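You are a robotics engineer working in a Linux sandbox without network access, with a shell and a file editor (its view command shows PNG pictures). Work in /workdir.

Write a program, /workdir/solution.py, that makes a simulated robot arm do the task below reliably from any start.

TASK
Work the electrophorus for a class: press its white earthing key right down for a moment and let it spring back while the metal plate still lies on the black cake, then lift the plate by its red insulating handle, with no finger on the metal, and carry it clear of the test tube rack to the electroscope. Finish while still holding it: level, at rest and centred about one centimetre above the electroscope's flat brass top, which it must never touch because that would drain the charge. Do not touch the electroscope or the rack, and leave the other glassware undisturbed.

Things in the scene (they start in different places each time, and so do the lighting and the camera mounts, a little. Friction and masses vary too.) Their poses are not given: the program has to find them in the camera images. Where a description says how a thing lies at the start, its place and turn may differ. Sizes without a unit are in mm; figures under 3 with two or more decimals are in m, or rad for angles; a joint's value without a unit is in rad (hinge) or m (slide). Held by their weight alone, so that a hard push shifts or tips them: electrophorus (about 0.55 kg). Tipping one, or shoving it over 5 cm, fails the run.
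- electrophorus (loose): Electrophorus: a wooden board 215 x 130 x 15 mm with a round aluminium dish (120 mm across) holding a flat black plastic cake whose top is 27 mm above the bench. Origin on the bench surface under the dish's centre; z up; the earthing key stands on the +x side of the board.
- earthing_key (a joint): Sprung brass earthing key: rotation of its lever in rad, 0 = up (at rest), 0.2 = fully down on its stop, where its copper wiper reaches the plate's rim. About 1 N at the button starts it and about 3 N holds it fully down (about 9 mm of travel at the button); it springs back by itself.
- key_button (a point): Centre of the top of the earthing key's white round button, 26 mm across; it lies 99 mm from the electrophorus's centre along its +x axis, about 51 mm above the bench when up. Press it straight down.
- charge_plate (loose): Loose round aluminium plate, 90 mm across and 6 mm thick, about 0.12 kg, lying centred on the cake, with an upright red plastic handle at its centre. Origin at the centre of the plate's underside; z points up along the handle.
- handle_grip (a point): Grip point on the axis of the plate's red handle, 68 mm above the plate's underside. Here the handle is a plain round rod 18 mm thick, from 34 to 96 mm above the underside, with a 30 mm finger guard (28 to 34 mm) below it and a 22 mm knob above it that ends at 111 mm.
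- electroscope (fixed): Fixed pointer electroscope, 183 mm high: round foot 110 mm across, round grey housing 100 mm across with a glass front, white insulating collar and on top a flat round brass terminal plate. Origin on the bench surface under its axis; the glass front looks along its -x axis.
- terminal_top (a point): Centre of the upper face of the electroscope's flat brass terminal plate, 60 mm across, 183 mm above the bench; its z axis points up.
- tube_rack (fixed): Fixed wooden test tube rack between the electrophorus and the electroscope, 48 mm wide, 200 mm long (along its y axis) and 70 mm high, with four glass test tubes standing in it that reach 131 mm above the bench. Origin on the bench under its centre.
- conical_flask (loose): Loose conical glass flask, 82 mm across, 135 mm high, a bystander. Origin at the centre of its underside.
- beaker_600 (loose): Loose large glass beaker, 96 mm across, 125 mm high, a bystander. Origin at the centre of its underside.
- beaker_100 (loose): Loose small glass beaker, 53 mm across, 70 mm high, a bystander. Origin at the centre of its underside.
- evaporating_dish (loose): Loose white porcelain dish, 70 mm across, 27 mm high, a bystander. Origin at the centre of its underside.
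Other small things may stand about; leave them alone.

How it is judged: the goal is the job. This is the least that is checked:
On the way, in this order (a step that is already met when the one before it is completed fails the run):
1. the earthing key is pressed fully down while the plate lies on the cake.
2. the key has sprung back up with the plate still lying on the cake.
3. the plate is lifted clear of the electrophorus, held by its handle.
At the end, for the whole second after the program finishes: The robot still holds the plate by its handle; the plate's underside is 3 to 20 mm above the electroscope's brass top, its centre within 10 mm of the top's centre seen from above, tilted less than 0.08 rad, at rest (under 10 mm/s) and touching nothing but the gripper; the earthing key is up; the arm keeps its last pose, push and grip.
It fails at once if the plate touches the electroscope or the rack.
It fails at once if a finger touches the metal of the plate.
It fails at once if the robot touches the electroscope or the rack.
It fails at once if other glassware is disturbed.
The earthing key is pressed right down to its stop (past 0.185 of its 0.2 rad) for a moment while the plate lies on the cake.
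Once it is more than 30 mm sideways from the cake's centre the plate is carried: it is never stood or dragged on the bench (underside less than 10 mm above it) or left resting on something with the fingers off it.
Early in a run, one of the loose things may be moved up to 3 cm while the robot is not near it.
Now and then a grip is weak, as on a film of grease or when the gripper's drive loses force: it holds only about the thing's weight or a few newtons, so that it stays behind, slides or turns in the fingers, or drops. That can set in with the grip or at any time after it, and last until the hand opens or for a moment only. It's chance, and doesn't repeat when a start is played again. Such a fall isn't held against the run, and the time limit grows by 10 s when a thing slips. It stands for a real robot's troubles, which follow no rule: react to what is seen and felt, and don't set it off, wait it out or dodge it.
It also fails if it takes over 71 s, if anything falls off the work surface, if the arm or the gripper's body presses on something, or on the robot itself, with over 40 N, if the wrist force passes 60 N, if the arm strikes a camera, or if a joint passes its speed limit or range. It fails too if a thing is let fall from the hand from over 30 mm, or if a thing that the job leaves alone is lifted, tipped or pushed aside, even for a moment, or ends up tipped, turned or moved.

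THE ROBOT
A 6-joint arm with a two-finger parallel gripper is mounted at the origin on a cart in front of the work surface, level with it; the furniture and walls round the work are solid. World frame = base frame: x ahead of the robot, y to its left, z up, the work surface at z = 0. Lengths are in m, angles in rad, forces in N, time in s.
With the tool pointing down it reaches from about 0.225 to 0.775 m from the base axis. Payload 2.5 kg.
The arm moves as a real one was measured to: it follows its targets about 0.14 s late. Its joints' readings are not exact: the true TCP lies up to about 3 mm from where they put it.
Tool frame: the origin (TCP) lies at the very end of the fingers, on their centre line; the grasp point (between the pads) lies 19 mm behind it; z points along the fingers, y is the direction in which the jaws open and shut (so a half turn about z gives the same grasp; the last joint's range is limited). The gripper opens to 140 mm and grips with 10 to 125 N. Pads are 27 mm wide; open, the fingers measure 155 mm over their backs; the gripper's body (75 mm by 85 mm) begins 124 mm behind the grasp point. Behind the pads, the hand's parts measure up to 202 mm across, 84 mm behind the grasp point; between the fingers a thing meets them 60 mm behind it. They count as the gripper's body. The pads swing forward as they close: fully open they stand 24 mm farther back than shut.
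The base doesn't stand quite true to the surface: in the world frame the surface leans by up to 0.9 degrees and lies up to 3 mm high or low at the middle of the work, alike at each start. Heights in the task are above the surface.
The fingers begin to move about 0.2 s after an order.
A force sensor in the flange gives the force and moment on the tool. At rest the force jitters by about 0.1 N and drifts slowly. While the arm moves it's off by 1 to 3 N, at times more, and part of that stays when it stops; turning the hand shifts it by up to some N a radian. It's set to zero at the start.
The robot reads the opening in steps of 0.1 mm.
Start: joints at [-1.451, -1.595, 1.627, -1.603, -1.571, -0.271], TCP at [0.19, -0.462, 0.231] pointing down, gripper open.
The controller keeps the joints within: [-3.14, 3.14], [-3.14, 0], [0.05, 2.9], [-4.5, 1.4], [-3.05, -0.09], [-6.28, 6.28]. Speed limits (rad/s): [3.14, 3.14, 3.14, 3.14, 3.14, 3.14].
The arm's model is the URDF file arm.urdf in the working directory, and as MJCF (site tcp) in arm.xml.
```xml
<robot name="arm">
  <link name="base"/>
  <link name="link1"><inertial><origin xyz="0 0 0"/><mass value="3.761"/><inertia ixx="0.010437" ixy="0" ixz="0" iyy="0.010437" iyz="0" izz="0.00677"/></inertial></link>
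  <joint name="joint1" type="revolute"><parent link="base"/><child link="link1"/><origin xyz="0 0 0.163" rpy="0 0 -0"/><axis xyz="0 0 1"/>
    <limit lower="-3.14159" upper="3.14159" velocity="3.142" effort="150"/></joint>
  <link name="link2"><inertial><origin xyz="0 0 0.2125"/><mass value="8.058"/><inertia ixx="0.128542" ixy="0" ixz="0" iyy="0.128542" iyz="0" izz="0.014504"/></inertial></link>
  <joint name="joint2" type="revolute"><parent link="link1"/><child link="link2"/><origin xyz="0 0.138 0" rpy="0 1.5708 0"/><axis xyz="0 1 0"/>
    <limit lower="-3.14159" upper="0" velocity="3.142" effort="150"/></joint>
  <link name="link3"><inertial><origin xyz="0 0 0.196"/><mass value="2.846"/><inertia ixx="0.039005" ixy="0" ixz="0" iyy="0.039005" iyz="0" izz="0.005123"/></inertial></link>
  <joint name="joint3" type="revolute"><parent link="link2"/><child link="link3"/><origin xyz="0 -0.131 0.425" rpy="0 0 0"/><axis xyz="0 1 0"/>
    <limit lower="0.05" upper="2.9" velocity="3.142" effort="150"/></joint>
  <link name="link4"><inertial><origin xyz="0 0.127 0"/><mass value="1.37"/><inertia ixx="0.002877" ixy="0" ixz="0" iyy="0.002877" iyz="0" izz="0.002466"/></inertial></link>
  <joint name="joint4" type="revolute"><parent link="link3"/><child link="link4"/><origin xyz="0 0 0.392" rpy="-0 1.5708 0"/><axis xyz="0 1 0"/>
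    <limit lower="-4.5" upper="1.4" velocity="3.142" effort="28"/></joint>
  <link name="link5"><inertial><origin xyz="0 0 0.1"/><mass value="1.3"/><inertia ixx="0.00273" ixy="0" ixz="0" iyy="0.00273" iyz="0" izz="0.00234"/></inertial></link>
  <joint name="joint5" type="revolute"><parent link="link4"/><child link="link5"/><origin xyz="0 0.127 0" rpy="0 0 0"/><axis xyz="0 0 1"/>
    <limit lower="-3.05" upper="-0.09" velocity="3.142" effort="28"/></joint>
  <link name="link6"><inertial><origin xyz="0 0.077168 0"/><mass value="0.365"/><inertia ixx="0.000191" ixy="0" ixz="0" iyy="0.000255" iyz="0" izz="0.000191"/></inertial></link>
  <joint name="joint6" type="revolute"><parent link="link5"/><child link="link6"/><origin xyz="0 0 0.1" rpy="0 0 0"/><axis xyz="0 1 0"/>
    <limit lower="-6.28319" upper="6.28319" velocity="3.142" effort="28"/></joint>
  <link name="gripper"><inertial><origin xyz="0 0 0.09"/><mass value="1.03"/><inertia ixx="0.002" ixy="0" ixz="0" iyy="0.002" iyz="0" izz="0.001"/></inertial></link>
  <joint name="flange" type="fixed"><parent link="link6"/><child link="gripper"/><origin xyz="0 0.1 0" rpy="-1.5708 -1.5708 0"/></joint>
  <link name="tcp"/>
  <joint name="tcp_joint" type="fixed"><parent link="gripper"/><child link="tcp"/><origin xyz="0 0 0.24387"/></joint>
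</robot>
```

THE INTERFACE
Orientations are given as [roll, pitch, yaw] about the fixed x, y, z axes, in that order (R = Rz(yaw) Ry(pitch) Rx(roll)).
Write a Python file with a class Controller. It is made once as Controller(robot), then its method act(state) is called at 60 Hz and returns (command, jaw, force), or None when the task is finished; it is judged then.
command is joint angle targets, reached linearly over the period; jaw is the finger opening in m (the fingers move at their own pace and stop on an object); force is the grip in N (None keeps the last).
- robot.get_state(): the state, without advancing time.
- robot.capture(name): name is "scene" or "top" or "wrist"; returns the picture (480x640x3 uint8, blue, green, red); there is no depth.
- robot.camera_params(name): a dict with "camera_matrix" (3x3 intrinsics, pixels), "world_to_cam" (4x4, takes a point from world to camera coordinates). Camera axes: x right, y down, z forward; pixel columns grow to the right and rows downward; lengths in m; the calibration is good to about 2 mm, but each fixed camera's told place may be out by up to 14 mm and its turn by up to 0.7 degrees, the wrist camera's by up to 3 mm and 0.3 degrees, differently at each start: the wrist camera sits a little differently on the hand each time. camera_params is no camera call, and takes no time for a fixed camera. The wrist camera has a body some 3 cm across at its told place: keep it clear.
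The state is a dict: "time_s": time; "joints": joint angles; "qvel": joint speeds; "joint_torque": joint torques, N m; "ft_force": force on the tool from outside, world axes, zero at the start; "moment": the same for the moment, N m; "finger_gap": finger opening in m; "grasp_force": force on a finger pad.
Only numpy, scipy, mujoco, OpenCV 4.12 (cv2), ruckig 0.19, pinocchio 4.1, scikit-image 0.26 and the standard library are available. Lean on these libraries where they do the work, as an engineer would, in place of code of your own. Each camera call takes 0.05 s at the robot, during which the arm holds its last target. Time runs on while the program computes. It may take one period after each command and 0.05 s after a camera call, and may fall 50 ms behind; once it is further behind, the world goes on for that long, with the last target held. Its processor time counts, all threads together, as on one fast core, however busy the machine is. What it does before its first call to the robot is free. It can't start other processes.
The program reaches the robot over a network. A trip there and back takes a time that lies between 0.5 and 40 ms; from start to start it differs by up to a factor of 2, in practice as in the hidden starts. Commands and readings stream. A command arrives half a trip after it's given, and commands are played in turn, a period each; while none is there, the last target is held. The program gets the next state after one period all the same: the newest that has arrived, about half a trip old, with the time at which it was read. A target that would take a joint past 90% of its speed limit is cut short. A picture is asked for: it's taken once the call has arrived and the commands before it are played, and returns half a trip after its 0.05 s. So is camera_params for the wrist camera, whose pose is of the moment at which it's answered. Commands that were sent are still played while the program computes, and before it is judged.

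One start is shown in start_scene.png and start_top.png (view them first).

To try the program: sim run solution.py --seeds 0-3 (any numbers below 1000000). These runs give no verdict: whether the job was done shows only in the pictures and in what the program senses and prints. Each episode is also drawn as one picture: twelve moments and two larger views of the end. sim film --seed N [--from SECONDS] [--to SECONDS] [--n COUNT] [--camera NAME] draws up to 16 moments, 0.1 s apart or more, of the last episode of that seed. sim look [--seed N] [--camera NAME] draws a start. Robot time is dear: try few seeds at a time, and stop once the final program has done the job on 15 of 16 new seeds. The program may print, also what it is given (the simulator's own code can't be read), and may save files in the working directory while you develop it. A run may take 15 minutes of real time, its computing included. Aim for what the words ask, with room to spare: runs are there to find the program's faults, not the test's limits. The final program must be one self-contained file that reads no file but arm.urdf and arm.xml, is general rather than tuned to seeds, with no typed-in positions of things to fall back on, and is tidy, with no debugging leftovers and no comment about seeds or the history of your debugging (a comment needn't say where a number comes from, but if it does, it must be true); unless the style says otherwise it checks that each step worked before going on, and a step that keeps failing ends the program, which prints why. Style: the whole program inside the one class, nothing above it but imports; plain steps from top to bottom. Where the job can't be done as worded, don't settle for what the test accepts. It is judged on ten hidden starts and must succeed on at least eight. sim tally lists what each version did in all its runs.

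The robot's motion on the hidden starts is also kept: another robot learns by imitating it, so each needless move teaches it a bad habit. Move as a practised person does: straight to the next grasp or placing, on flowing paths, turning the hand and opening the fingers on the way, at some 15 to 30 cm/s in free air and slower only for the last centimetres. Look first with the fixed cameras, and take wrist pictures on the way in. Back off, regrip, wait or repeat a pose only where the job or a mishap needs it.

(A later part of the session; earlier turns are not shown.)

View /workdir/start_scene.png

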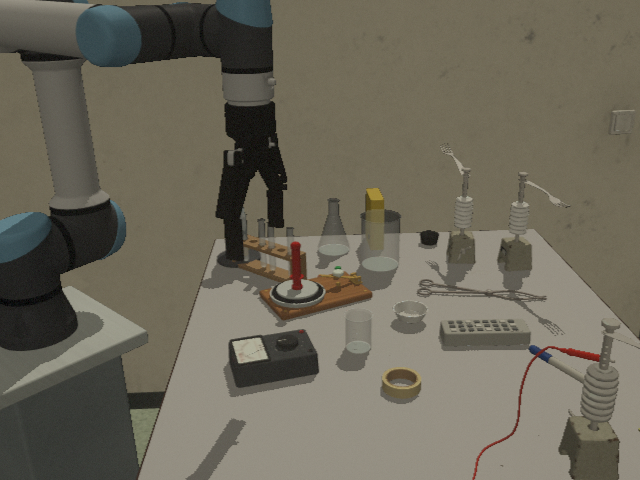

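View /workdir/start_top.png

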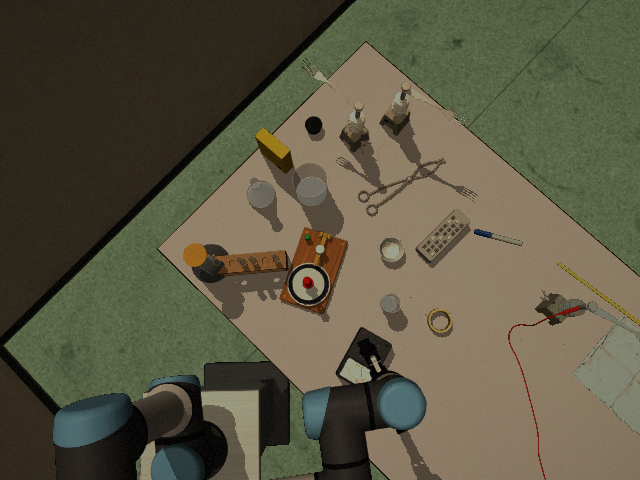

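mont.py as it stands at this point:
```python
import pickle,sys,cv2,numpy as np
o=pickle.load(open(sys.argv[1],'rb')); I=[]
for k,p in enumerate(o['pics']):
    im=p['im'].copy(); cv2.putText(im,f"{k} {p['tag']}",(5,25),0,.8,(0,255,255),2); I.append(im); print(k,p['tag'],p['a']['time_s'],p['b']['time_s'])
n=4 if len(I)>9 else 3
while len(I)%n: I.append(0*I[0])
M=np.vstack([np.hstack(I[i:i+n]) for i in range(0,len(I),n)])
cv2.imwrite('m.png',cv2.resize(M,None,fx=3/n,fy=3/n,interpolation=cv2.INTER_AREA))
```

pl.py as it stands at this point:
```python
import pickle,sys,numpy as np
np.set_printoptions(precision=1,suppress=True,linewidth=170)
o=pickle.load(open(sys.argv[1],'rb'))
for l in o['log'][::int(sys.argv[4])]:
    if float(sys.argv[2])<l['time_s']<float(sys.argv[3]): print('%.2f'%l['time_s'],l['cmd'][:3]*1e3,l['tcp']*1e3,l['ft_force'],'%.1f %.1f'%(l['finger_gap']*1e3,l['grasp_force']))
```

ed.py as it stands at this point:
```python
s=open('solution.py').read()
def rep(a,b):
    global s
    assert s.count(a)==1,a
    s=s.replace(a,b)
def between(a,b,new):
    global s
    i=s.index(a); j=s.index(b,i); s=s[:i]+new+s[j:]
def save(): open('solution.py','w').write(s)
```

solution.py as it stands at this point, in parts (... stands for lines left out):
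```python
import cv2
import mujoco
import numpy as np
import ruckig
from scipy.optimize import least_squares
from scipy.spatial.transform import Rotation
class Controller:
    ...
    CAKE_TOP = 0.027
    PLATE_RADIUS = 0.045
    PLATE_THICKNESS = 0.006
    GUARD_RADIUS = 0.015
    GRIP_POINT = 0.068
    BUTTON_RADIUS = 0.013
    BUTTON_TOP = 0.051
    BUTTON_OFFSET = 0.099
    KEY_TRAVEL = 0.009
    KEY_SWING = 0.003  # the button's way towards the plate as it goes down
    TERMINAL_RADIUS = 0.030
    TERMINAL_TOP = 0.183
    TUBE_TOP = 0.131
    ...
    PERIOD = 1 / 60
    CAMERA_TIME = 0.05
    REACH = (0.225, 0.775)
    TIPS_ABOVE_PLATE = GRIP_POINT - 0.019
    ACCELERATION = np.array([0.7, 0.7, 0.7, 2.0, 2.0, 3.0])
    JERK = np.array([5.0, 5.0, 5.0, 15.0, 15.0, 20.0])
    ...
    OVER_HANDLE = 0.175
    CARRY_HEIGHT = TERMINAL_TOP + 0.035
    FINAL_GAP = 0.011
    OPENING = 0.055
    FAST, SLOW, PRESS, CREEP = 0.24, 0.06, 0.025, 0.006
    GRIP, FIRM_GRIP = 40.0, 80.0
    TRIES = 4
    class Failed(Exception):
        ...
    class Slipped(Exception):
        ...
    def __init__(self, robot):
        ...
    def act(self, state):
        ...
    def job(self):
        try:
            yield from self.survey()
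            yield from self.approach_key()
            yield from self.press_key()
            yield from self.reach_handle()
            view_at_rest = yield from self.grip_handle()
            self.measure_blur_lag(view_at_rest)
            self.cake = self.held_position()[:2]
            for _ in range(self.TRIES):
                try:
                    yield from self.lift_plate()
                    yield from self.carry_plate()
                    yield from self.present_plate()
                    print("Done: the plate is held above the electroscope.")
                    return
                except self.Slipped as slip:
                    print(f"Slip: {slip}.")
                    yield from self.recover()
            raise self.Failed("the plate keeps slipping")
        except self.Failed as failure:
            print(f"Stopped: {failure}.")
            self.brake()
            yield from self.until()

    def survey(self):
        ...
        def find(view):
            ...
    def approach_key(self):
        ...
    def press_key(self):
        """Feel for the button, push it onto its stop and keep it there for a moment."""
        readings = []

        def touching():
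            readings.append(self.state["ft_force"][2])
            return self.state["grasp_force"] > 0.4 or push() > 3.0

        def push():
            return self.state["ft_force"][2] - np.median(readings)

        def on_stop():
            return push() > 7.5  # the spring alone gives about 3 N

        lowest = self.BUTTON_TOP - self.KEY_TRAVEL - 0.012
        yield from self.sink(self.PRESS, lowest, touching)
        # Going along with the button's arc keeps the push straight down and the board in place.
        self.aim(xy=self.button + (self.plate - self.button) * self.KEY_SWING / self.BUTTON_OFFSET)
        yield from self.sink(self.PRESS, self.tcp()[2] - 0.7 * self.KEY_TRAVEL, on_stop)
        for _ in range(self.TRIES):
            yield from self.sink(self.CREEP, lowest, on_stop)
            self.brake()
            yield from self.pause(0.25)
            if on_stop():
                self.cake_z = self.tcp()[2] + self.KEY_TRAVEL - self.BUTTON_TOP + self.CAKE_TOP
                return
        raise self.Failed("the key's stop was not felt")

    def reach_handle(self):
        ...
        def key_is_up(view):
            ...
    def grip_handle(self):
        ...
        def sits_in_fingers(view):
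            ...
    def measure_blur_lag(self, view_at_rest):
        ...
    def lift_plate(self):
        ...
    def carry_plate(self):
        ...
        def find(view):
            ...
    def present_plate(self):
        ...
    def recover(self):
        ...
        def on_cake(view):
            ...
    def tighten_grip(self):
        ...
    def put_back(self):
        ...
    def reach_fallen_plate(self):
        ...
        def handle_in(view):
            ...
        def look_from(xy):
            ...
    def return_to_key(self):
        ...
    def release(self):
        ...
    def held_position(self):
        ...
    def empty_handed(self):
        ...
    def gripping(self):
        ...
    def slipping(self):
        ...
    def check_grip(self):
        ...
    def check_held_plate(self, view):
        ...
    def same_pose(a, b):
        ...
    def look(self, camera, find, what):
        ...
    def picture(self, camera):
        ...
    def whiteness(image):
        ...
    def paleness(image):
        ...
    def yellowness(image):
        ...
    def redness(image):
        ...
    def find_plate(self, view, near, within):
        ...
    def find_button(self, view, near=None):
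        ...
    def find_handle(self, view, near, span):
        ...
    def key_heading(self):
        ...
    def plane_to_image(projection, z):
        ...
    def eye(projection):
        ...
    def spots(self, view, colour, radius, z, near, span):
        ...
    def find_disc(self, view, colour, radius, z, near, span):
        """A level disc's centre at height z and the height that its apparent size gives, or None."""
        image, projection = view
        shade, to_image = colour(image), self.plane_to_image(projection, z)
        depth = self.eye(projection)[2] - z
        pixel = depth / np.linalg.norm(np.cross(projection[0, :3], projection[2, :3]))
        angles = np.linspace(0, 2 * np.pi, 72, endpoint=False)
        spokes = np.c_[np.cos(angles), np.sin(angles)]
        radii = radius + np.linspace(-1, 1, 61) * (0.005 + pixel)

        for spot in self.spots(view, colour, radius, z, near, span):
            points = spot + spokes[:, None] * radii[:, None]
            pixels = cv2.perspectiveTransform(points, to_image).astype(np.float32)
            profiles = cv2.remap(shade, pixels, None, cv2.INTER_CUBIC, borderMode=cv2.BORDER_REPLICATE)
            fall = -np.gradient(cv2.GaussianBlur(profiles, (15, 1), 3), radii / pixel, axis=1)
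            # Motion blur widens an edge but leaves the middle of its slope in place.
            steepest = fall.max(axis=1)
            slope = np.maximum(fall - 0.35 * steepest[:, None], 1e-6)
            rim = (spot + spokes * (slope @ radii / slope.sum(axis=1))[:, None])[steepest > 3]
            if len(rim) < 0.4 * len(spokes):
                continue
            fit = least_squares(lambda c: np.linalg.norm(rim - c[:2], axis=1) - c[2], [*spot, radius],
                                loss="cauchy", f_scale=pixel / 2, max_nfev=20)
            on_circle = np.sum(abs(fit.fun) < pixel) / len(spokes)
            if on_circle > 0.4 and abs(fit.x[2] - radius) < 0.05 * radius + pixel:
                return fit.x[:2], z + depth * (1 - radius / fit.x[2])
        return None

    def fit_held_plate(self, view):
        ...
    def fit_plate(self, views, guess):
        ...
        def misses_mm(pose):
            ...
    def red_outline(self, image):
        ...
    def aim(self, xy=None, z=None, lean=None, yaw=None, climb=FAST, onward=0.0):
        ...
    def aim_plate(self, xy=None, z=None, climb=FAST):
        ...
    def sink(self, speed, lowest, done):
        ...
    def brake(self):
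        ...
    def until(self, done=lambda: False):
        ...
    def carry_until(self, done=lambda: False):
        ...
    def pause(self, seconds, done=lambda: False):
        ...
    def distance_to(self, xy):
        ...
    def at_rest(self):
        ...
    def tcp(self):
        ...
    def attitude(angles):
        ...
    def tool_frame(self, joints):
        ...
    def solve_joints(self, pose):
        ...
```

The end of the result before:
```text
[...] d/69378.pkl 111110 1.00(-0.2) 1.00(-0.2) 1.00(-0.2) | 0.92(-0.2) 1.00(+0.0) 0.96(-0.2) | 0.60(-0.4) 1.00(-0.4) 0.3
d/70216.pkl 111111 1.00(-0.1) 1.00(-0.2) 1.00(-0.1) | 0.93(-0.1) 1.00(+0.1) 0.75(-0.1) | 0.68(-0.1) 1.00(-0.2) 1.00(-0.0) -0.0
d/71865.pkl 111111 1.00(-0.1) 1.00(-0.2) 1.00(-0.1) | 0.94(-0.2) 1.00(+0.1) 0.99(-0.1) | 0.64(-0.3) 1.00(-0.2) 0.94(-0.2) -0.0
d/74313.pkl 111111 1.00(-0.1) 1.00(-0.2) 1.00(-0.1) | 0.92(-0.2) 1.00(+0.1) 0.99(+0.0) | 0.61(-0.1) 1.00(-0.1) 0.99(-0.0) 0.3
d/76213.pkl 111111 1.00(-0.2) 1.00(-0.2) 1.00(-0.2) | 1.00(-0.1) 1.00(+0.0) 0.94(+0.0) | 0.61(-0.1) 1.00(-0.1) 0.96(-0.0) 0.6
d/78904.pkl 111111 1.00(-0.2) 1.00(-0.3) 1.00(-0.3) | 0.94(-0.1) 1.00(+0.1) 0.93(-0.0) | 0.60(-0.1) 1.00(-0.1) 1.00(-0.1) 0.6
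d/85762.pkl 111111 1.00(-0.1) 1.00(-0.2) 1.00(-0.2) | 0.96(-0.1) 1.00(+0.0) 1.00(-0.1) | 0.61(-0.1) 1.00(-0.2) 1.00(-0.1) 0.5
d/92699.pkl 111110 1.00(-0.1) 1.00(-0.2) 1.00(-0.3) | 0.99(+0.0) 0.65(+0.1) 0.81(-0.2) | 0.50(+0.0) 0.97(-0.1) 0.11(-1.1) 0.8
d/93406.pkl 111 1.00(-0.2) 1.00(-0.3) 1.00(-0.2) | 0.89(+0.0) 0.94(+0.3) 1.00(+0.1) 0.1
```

```bash
cd /workdir; sed -i 's/on_circle > 0.4 /on_circle > 0.35 /; s/len(rim) < 0.4 \*/len(rim) < 0.35 */' solution.py; (cat solution.py wrap.txt; tail -6 id.py) > id2.py; sim run id2.py --seeds 18; python3 mont.py d/93406.pkl >/dev/null
```

View /workdir/m.png

```text
seed 18: ran (33.38 s, 0.16 s of it while the program computed)
  peaks (forces smoothed over 0.04 s; joint_speed as a share of its limit): {'wrist_N': 14.7, 'joint_speed': 0.29}
  printed:
    log 93406
    0.07 disc 0.03 [588.7 -47.3 155.1]
    0.07 disc 0.045 [ 485.7 -310.5  -11.5]
    0.07 disc 0.013 [ 575.4 -344.9   -7.6]
    1.56 disc 0.045 [ 480.9 -321.3   33.9]
    1.56 disc 0.013 [ 572.1 -356.6   61.5]
    2.40 disc 0.013 [ 571.9 -357.3   53.2]
    4.94 disc 0.045 [ 480.7 -322.7   33.8]
    4.94 disc 0.013 [ 572.  -358.    51.2]
    5.45 fit [ -1.3  -1.2 -53.3  11.9 -27.2] 19.7
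    5.45 disc 0.013 [ 572.6 -358.3   49.5]
    Slip: the fingers felt the grip give.
    The plate has fallen.
    10.40 fit [ 381.2 -327.3    8.4   28.8 -300.6] 55.0
    13.26 disc 0.045 None
    13.74 fit [ -1.2   0.1 -51.   27.6  -5.1] 19.7
    15.54 fit [ -1.4   0.5 -53.7  32.6 -15.3] 19.7
    18.49 disc 0.045 [ 482.7 -324.5   32.8]
    18.49 disc 0.013 [ 572.7 -358.3   49.5]
    22.11 disc 0.045 [ 483.4 -324.5   33.9]
    22.11 disc 0.013 [ 573.4 -358.7   51.2]
    22.63 fit [ -1.1  -1.2 -56.1  13.6 -35.6] 19.7
    Slip: the fingers felt the grip give.
    22.94 fit [ -1.   -1.4 -55.8  10.8 -34.8] 20.2
    25.60 disc 0.045 [ 481.3 -323.9   32.7]
    25.60 disc 0.013 [ 574.5 -359.2   49.8]
    26.19 fit [ -2.2  -1.  -54.1  14.5 -30.8] 19.7
    Slip: the fingers felt the grip give.
    26.40 fit [ -2.4  -1.2 -55.3  12.6 -34.3] 20.6
    28.43 disc 0.045 [ 481.2 -324.    32.9]
    28.43 disc 0.013 [ 574.6 -359.1   49.7]
    29.04 fit [ -2.3  -1.1 -55.   14.1 -33.7] 19.7
    30.73 fit [ -2.4  -0.9 -55.7  16.6 -31.1] 19.7
    30.73 disc 0.03 [583.8 -52.4 180.2]
    31.98 fit [ -2.6  -1.  -56.6  16.9 -33. ] 19.7
    Done: the plate is held above the electroscope.
    cake_z 0.027974517058503557 term_z 0.18261313034584972 [586.3 -52.1 242.5]
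seed 18 drawn, picture: /workdir/pics/film_31_18.png
1 run
```

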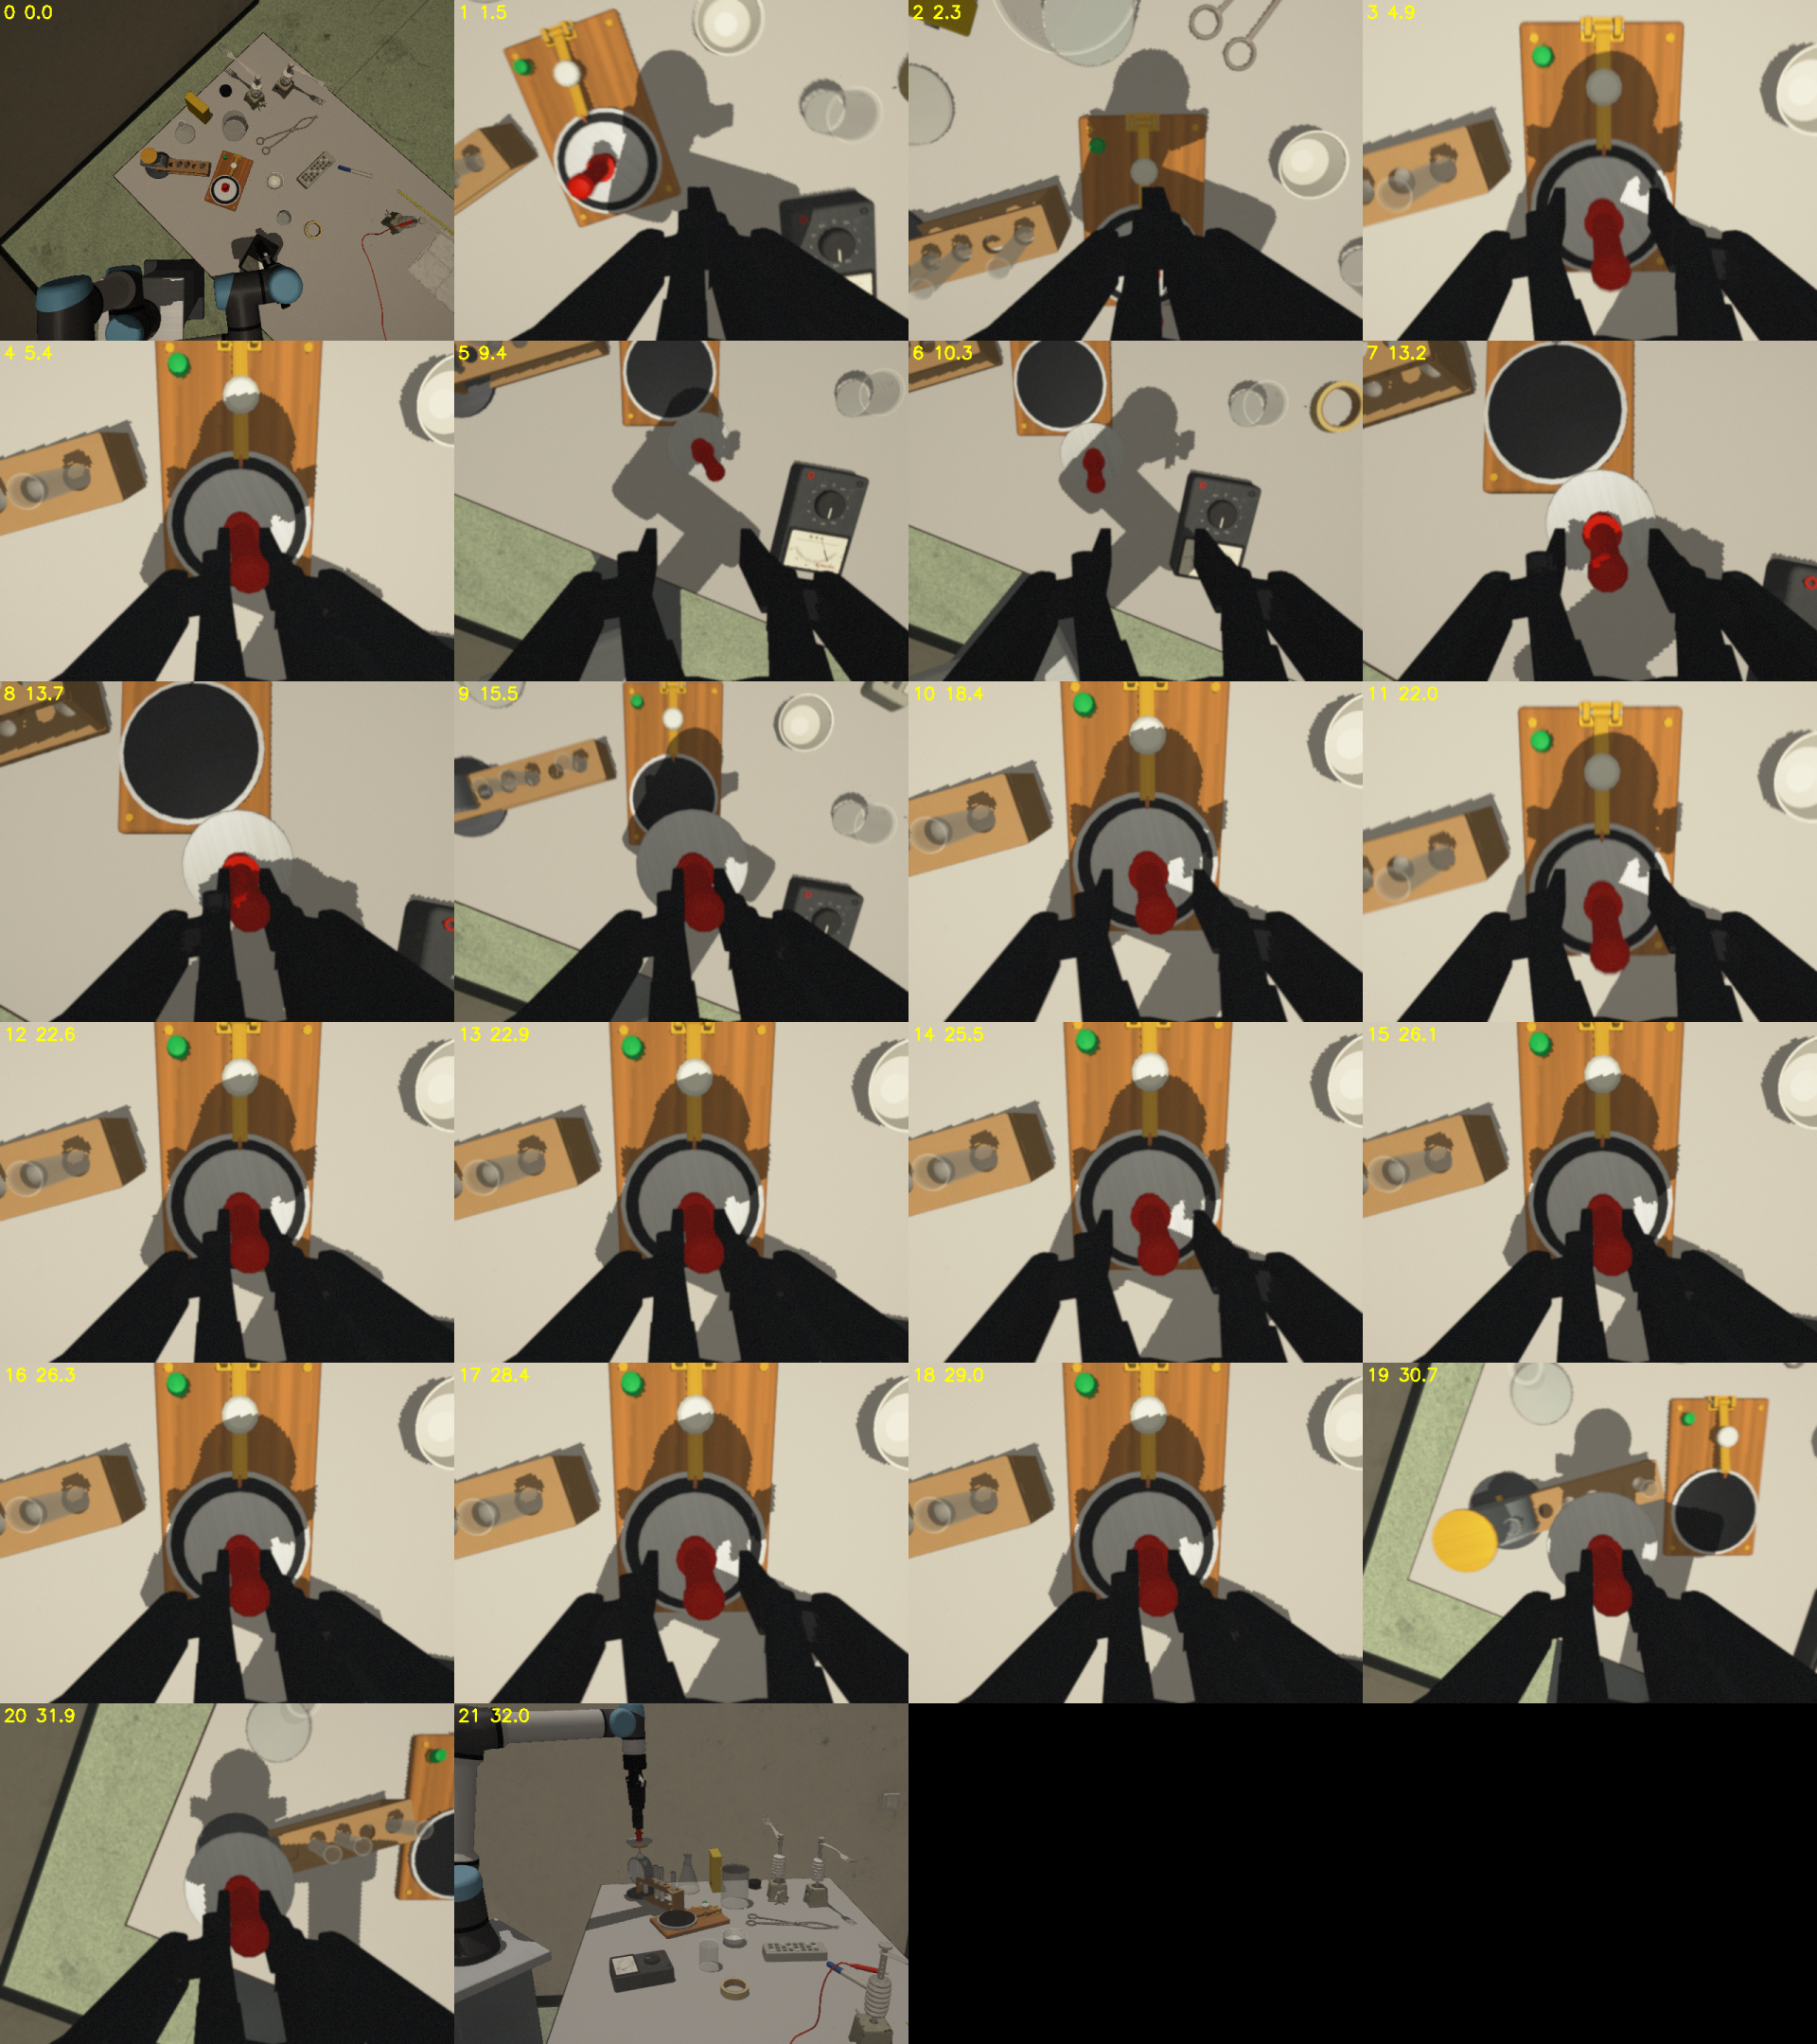

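```bash
cd /workdir; python3 pl.py d/93406.pkl 22.6 23.9 4; echo; python3 pl.py d/93406.pkl 23.9 25.6 12; echo; python3 pl.py d/93406.pkl 26.2 27.2 4
```

```text
22.67 [ 483.4 -324.5   77.1] [ 483.4 -324.5   77. ] [ 0.5 -3.7 -0.1] 19.7 38.8
22.73 [ 483.4 -324.5   78.3] [ 483.3 -324.5   77. ] [ 0.3 -3.5 -1.4] 19.7 39.4
22.80 [ 483.4 -324.5   82. ] [ 483.2 -324.4   77.1] [ 0.4 -3.5 -1.4] 19.7 39.4
22.87 [ 483.4 -324.5   88.9] [ 483.2 -324.3   78.4] [ 0.3 -3.7 -1.8] 20.1 23.0
22.99 [ 483.1 -324.3   98.6] [ 483.4 -324.5   85.1] [-0.4 -2.7 -0.8] 20.2 21.9
23.06 [ 481.9 -323.5  109.9] [ 483.2 -324.3   89.2] [ 1.5 -1.9 -3.4] 20.2 21.8
23.12 [ 480.7 -322.7  121.4] [ 482.8 -324.    96.5] [ 0.5 -2.6 -4.2] 20.2 21.8
23.19 [ 480.4 -322.5  131.6] [ 482.  -323.5  106.2] [-1.  -3.6 -2.7] 20.2 21.9
23.26 [ 480.4 -322.5  139. ] [ 481.3 -323.1  116.8] [-0.9 -4.  -2.2] 20.2 21.9
23.32 [ 480.4 -322.5  143.4] [ 480.9 -322.9  126.8] [ 1.3 -3.  -1.2] 20.2 21.9
23.39 [ 480.4 -322.5  144.6] [ 480.7 -322.8  134.8] [ 0.4 -2.9 -0.9] 20.2 21.9
23.46 [ 480.4 -322.5  142.8] [ 480.6 -322.7  140.1] [-0.8 -3.8 -0.6] 20.2 21.9
23.52 [ 480.4 -322.5  137.8] [ 480.6 -322.7  142.5] [-1.2 -3.  -0.1] 20.2 21.9
23.59 [ 480.4 -322.5  129.8] [ 480.6 -322.7  141.9] [-0.2 -3.8  0.6] 20.2 21.9
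23.66 [ 480.4 -322.5  119.6] [ 480.6 -322.6  138.1] [-0.4 -3.   1.4] 20.2 21.9
23.73 [ 480.4 -322.5  108.9] [ 480.6 -322.7  131.5] [ 0.6 -4.1  1.5] 20.2 21.9
23.79 [ 480.4 -322.5   98.9] [ 480.6 -322.6  122.6] [ 0.4 -5.  -0.1] 20.2 21.9
23.86 [ 480.4 -322.5   91.3] [ 480.5 -322.6  112.7] [ 0.1 -4.3 -0.3] 20.2 21.9

23.99 [ 480.4 -322.5   85. ] [ 480.3 -322.4   95.3] [-0.2 -3.2 -2.3] 20.2 21.8
24.19 [ 480.4 -322.5   84.7] [ 480.3 -322.4   85.4] [ 0.5 -3.3 -0.7] 20.2 21.9
24.39 [ 480.4 -322.5   84.3] [ 480.4 -322.4   84.6] [ 0.3 -3.1 -0.9] 20.2 21.9
24.59 [ 480.4 -322.5   81.9] [ 480.4 -322.5   83.6] [-0.2 -3.1 -0.9] 20.2 21.9
24.79 [ 480.4 -322.5   79.5] [ 480.4 -322.5   81.3] [ 0.4 -3.5 -0.3] 20.2 21.9
24.99 [ 480.4 -322.5   77.1] [ 480.4 -322.4   78.9] [ 0.8 -3.6 -0.8] 20.2 21.9
25.19 [ 480.4 -322.5   74.7] [ 480.4 -322.5   76.6] [ 0.2 -2.5  3. ] 20.2 22.1
25.39 [ 480.4 -322.5   74.3] [ 480.5 -322.6   74.8] [ 0.  -2.2  2.6] 20.2 21.9

26.24 [ 481.3 -323.9   77.2] [ 481.2 -323.8   76.9] [-0.1 -3.2 -0.5] 19.7 38.8
26.31 [ 481.3 -323.9   78.9] [ 481.2 -323.8   76.9] [-0.1 -3.  -1.3] 19.7 39.4
26.43 [ 481.3 -323.8   83.4] [ 481.2 -323.8   78.3] [ 0.2 -3.6 -1.2] 20.7 8.5
26.50 [ 481.7 -323.4   89.8] [ 481.2 -323.8   79.7] [-0.3 -2.7 -1.9] 20.7 8.3
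26.57 [ 481.9 -323.2   96.7] [ 481.2 -323.6   82.8] [-0.9 -4.  -2.4] 20.7 8.1
26.63 [ 481.9 -323.2  102.6] [ 481.5 -323.4   88. ] [-1.3 -4.3 -1.4] 20.7 7.6
26.70 [ 481.9 -323.2  106.2] [ 481.7 -323.3   94.1] [-0.4 -4.  -1.1] 20.7 7.1
26.77 [ 481.9 -323.2  106.7] [ 481.9 -323.3   99.7] [-0.3 -3.6 -0.1] 20.7 6.6
26.83 [ 481.9 -323.2  104. ] [ 481.9 -323.4  103.6] [ 0.3 -3.  -0.7] 20.7 6.3
26.90 [ 481.9 -323.2   98.8] [ 482.  -323.4  105. ] [ 0.1 -2.8 -0.3] 20.6 8.0
26.97 [ 481.9 -323.2   92.4] [ 482.1 -323.4  103.7] [ 0.4 -2.8  1.3] 20.6 8.2
27.03 [ 481.9 -323.2   86.2] [ 482.1 -323.4   99.8] [-0.9 -2.6  2.1] 20.6 8.7
27.10 [ 481.9 -323.2   81.8] [ 482.  -323.4   94.5] [-0.5 -3.3  1.2] 20.6 9.3
27.17 [ 481.9 -323.2   80. ] [ 481.9 -323.3   88.9] [-0.2 -3.9  1.3] 20.6 10.1
```

```bash
cd /workdir; python3 - <<'E'
from ed import *
rep("    TRIES = 4\n","    TRIES = 4\n    RECOVERIES = 5\n")
rep('''            for _ in range(self.TRIES):
                try:''','''            for recoveries in range(self.RECOVERIES + 1):
                try:
                    if recoveries:
                        yield from self.recover()''')
rep('''{slip}.")
                    yield from self.recover()
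''','''{slip}.")
''')
save()
E
sim run solution.py --seeds 100-115 | tee final.txt | grep -v -e drawn -e printed: | sed 's/peaks (.*limit)://'; sim film --seed 100 --from 9.5 --n 1 --camera scene
```

```text
seed 100: ran (12.42 s, 0.06 s of it while the program computed)
   {'wrist_N': 15.02, 'joint_speed': 0.19}
    Slip: the fingers felt the grip give.
    Done: the plate is held above the electroscope.
seed 101: ran (9.62 s, 0.06 s of it while the program computed)
   {'wrist_N': 15.66, 'joint_speed': 0.19}
    Done: the plate is held above the electroscope.
seed 102: ran (9.73 s, 0.07 s of it while the program computed)
   {'wrist_N': 15.32, 'joint_speed': 0.19}
    Done: the plate is held above the electroscope.
seed 103: ran (9.78 s, 0.06 s of it while the program computed)
   {'wrist_N': 14.82, 'joint_speed': 0.19}
    Done: the plate is held above the electroscope.
seed 104: ran (9.69 s, 0.05 s of it while the program computed)
   {'wrist_N': 14.4, 'joint_speed': 0.19}
    Done: the plate is held above the electroscope.
seed 105: ran (9.87 s, 0.06 s of it while the program computed)
   {'wrist_N': 15.52, 'joint_speed': 0.19}
    Done: the plate is held above the electroscope.
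seed 106: ran (9.64 s, 0.06 s of it while the program computed)
   {'wrist_N': 14.04, 'joint_speed': 0.19}
    Done: the plate is held above the electroscope.
seed 107: ran (9.58 s, 0.05 s of it while the program computed)
   {'wrist_N': 14.69, 'joint_speed': 0.19}
    Done: the plate is held above the electroscope.
seed 108: ran (9.94 s, 0.05 s of it while the program computed)
   {'wrist_N': 14.14, 'joint_speed': 0.19}
    Done: the plate is held above the electroscope.
seed 109: ran (9.78 s, 0.06 s of it while the program computed)
   {'wrist_N': 14.12, 'joint_speed': 0.19}
    Done: the plate is held above the electroscope.
seed 110: ran (9.9 s, 0.06 s of it while the program computed)
   {'wrist_N': 13.18, 'joint_speed': 0.2}
    Done: the plate is held above the electroscope.
seed 111: ran (13.37 s, 0.05 s of it while the program computed)
   {'wrist_N': 20.36, 'joint_speed': 0.19}
    Slip: the fingers felt the grip give.
    Done: the plate is held above the electroscope.
seed 112: ran (9.96 s, 0.06 s of it while the program computed)
   {'wrist_N': 14.07, 'joint_speed': 0.2}
    Done: the plate is held above the electroscope.
seed 113: ran (9.92 s, 0.06 s of it while the program computed)
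   {'wrist_N': 15.15, 'joint_speed': 0.19}
    Done: the plate is held above the electroscope.
seed 114: ran (9.67 s, 0.06 s of it while the program computed)
   {'wrist_N': 14.58, 'joint_speed': 0.19}
    Done: the plate is held above the electroscope.
seed 115: ran (9.74 s, 0.05 s of it while the program computed)
   {'wrist_N': 14.22, 'joint_speed': 0.19}
    Done: the plate is held above the electroscope.
16 run
picture: /workdir/pics/part_0_100.png
```

```bash
cd /workdir; python3 - <<'E'
import re,subprocess,cv2,numpy as np
V=[];W=[]
for s,t in re.findall(r'seed (\d+): ran \(([\d.]+)',open('final.txt').read()):
    f=lambda *a:cv2.imread(subprocess.run(['sim','film','--seed',s,*a],capture_output=True,text=True).stdout.split()[-1])
    im=f('--from','%.2f'%(float(t)-.1),'--n','1','--camera','scene')
    b,g,r=cv2.split(im.astype('f4')); m=((r>2.5*g)&(r>70)&(g-b<12)).astype('u1'); m[int(.55*len(m)):]=0
    y,x=np.nonzero(m); c=(np.median(x[y>y.max()-6]),y.max()); k=7*640/im.shape[1]
    v=cv2.warpAffine(im,np.float32([[k,0,200-k*c[0]],[0,k,200-k*c[1]]]),(400,380),flags=cv2.INTER_CUBIC); cv2.putText(v,s,(5,25),0,.8,(0,255,255),2); V.append(v)
    w=f('--n','2','--camera','top'); W.append(w)
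print(im.shape,w.shape)
cv2.imwrite('m.png',np.vstack([np.hstack(V[i:i+4]) for i in range(0,16,4)]))
def crop(w):
    h,n=w.shape[0],w.shape[0]*4//3
    return np.hstack([cv2.resize(w[int(.22*h):int(.74*h),i*n+int(.22*n):i*n+int(.7*n)],(320,260),interpolation=cv2.INTER_AREA) for i in (0,1)])
W=[crop(w) for w in W]; W+=[0*W[0]]*2
cv2.imwrite('m2.png',np.vstack([np.hstack(W[i:i+3]) for i in range(0,18,3)]))
E
sim tally | tail -20
```

View /workdir/m.png

View /workdir/m2.png

```text
(450, 1200, 3) (450, 1200, 3)
versions 1-3: 3 runs
version 4, dev.py: 4 runs, on seeds 0-3; peak wrist force 13 N, highest fall 0 mm, largest shift of a thing to be left alone 0 mm
version 5, dev.py: 6 runs, on seeds 3-8; peak wrist force 18 N, highest fall 0 mm, largest shift of a thing to be left alone 0 mm
version 6, dev.py: 10 runs, on seeds 9-18; peak wrist force 16 N, highest fall 0 mm, largest shift of a thing to be left alone 0 mm
version 7, ia.py: 1 runs, on seeds 15; peak wrist force 13 N, highest fall 0 mm, largest shift of a thing to be left alone 0 mm
version 8, ib.py: 1 runs, on seeds 15; peak wrist force 23 N, highest fall 2 mm, largest shift of a thing to be left alone 0 mm
version 9, ic.py: 1 runs, on seeds 15; peak wrist force 13 N, highest fall 3 mm, largest shift of a thing to be left alone 0 mm
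version 10, ia.py: 1 runs, on seeds 4; peak wrist force 23 N, highest fall 0 mm, largest shift of a thing to be left alone 0 mm
version 11, ib.py: 1 runs, on seeds 5; peak wrist force 15 N, highest fall 17 mm, largest shift of a thing to be left alone 0 mm
version 12, ic.py: 1 runs, on seeds 15; peak wrist force 13 N, highest fall 94 mm, largest shift of a thing to be left alone 2 mm
version 13, id.py: 1 runs, on seeds 18; peak wrist force 2 N, highest fall 0 mm, largest shift of a thing to be left alone 0 mm
version 14, id2.py: 1 runs, on seeds 18; peak wrist force 15 N, highest fall 7 mm, largest shift of a thing to be left alone 0 mm
version 15, solution.py as it stands: 16 runs, on seeds 100-115; peak wrist force 20 N, highest fall 0 mm, largest shift of a thing to be left alone 0 mm
```

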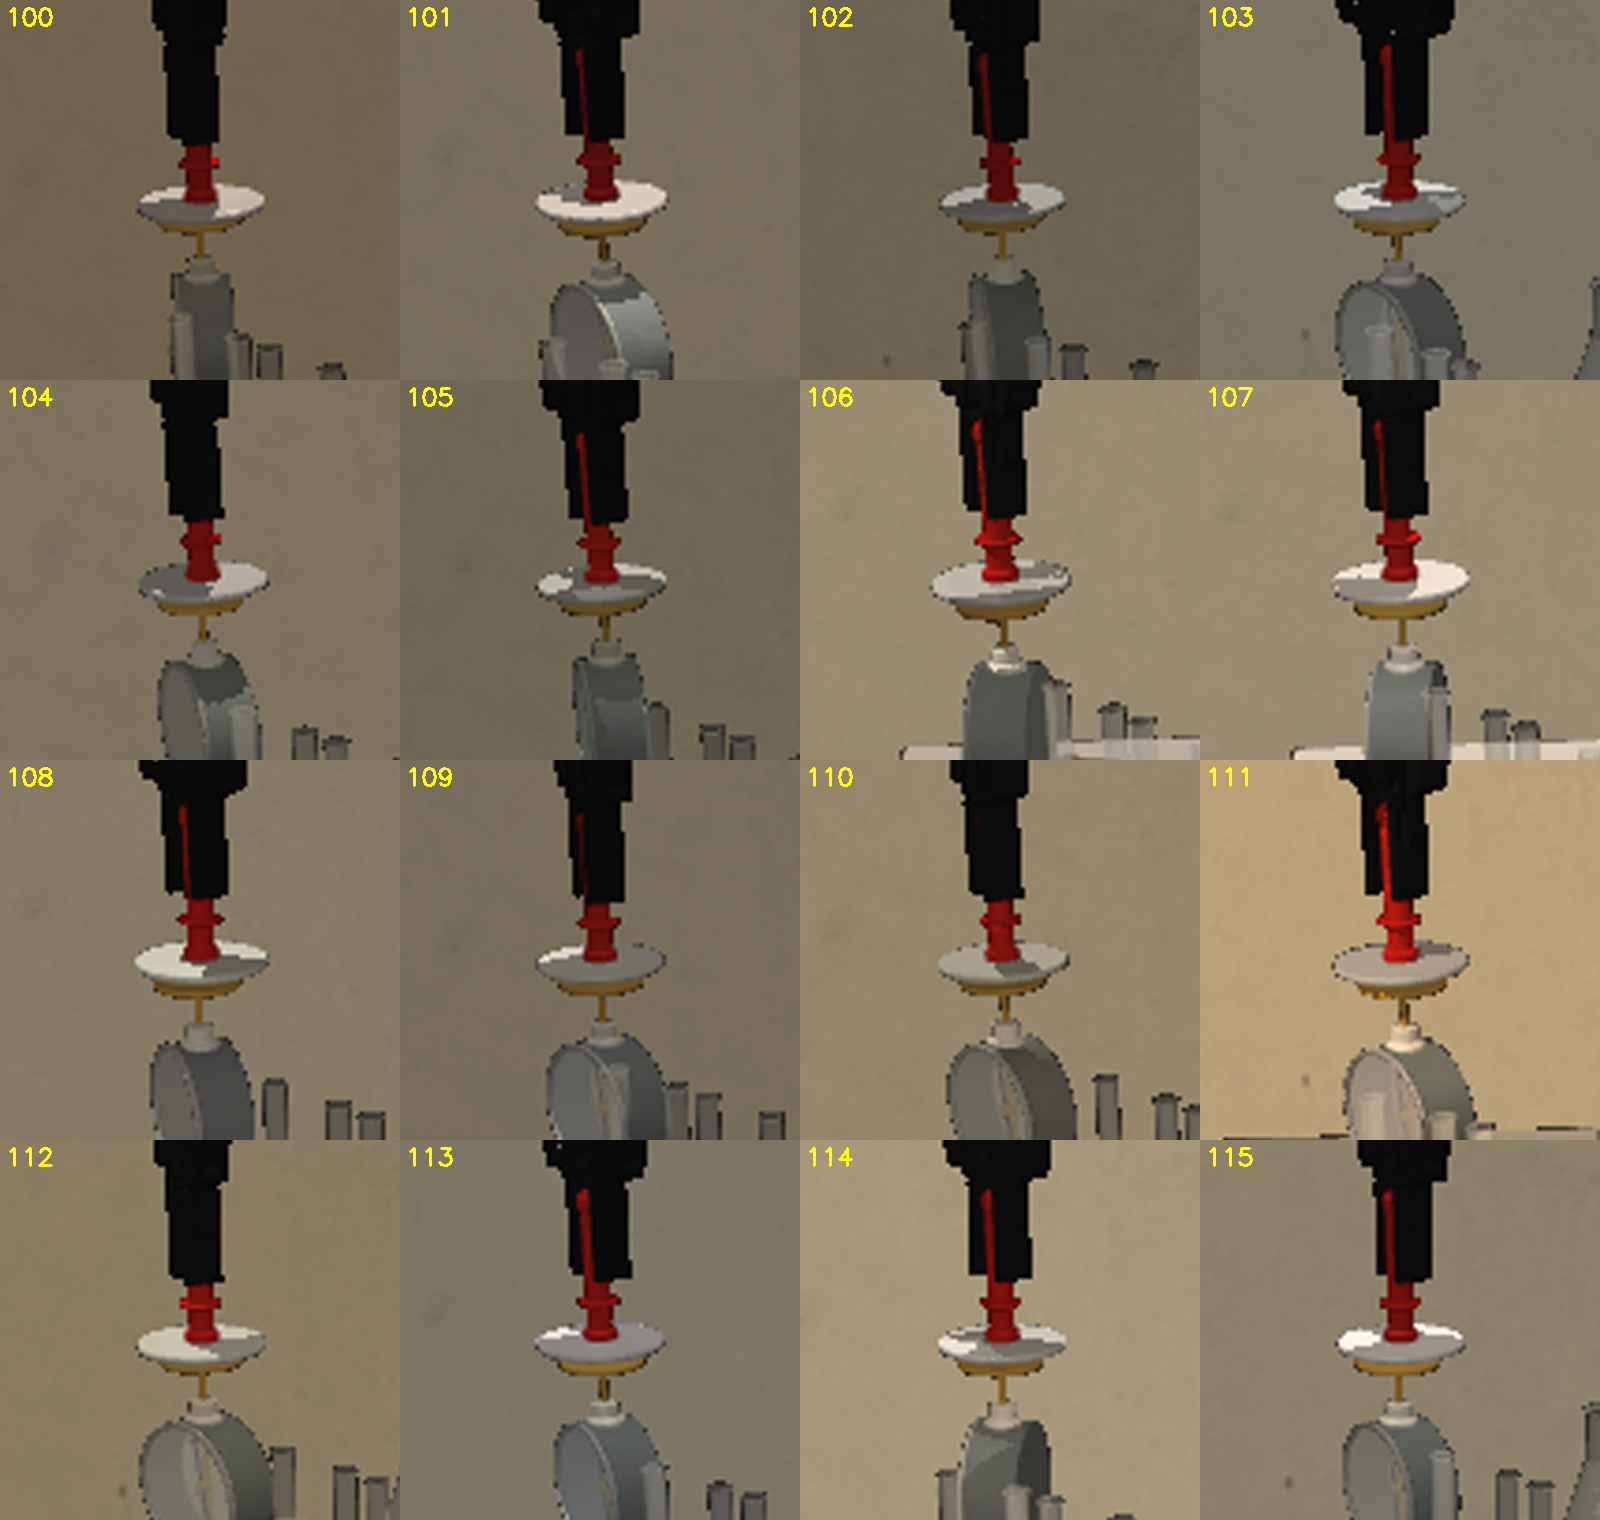

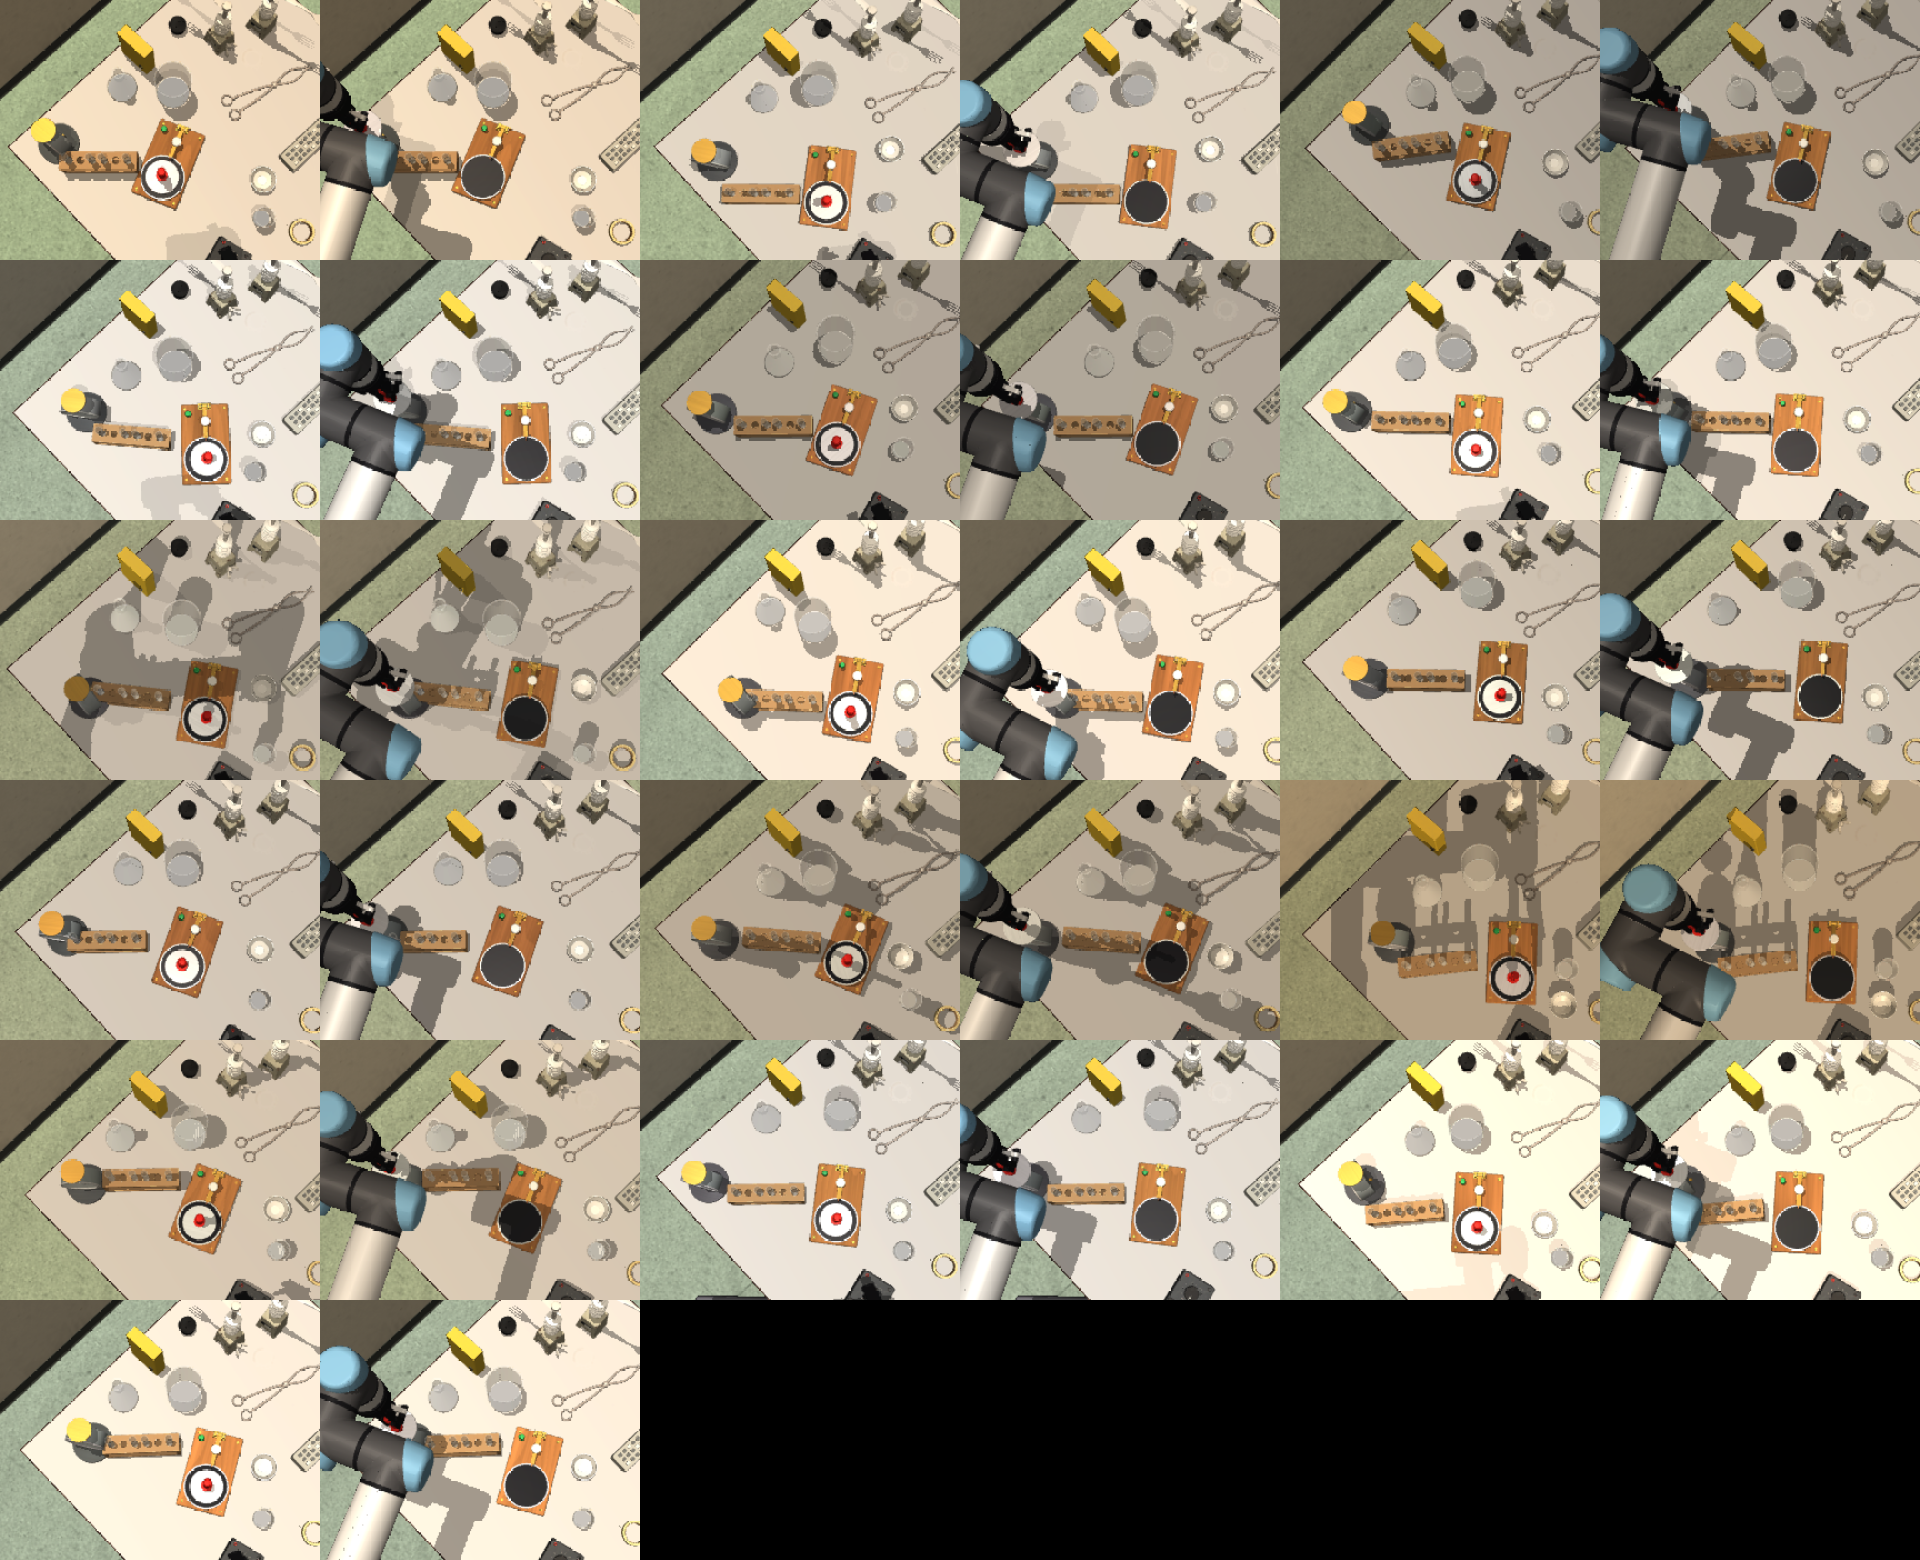

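```bash
cd /workdir; rm -rf d __pycache__ m.png m2.png p0.py p1.py p2.py pb.txt pl.py an.py an2.py off.py off2.py off3.py ia.py ib.py ic.py id.py id2.py inj.txt wrap.txt dev.py ed.py ends.py mont.py summ.py r1.txt final.txt; ls; sim tally | tail -1
```

```text
arm.urdf
arm.xml
pics
solution.py
start_scene.png
start_top.png
version 15, solution.py as it stands: 16 runs, on seeds 100-115; peak wrist force 20 N, highest fall 0 mm, largest shift of a thing to be left alone 0 mm
```

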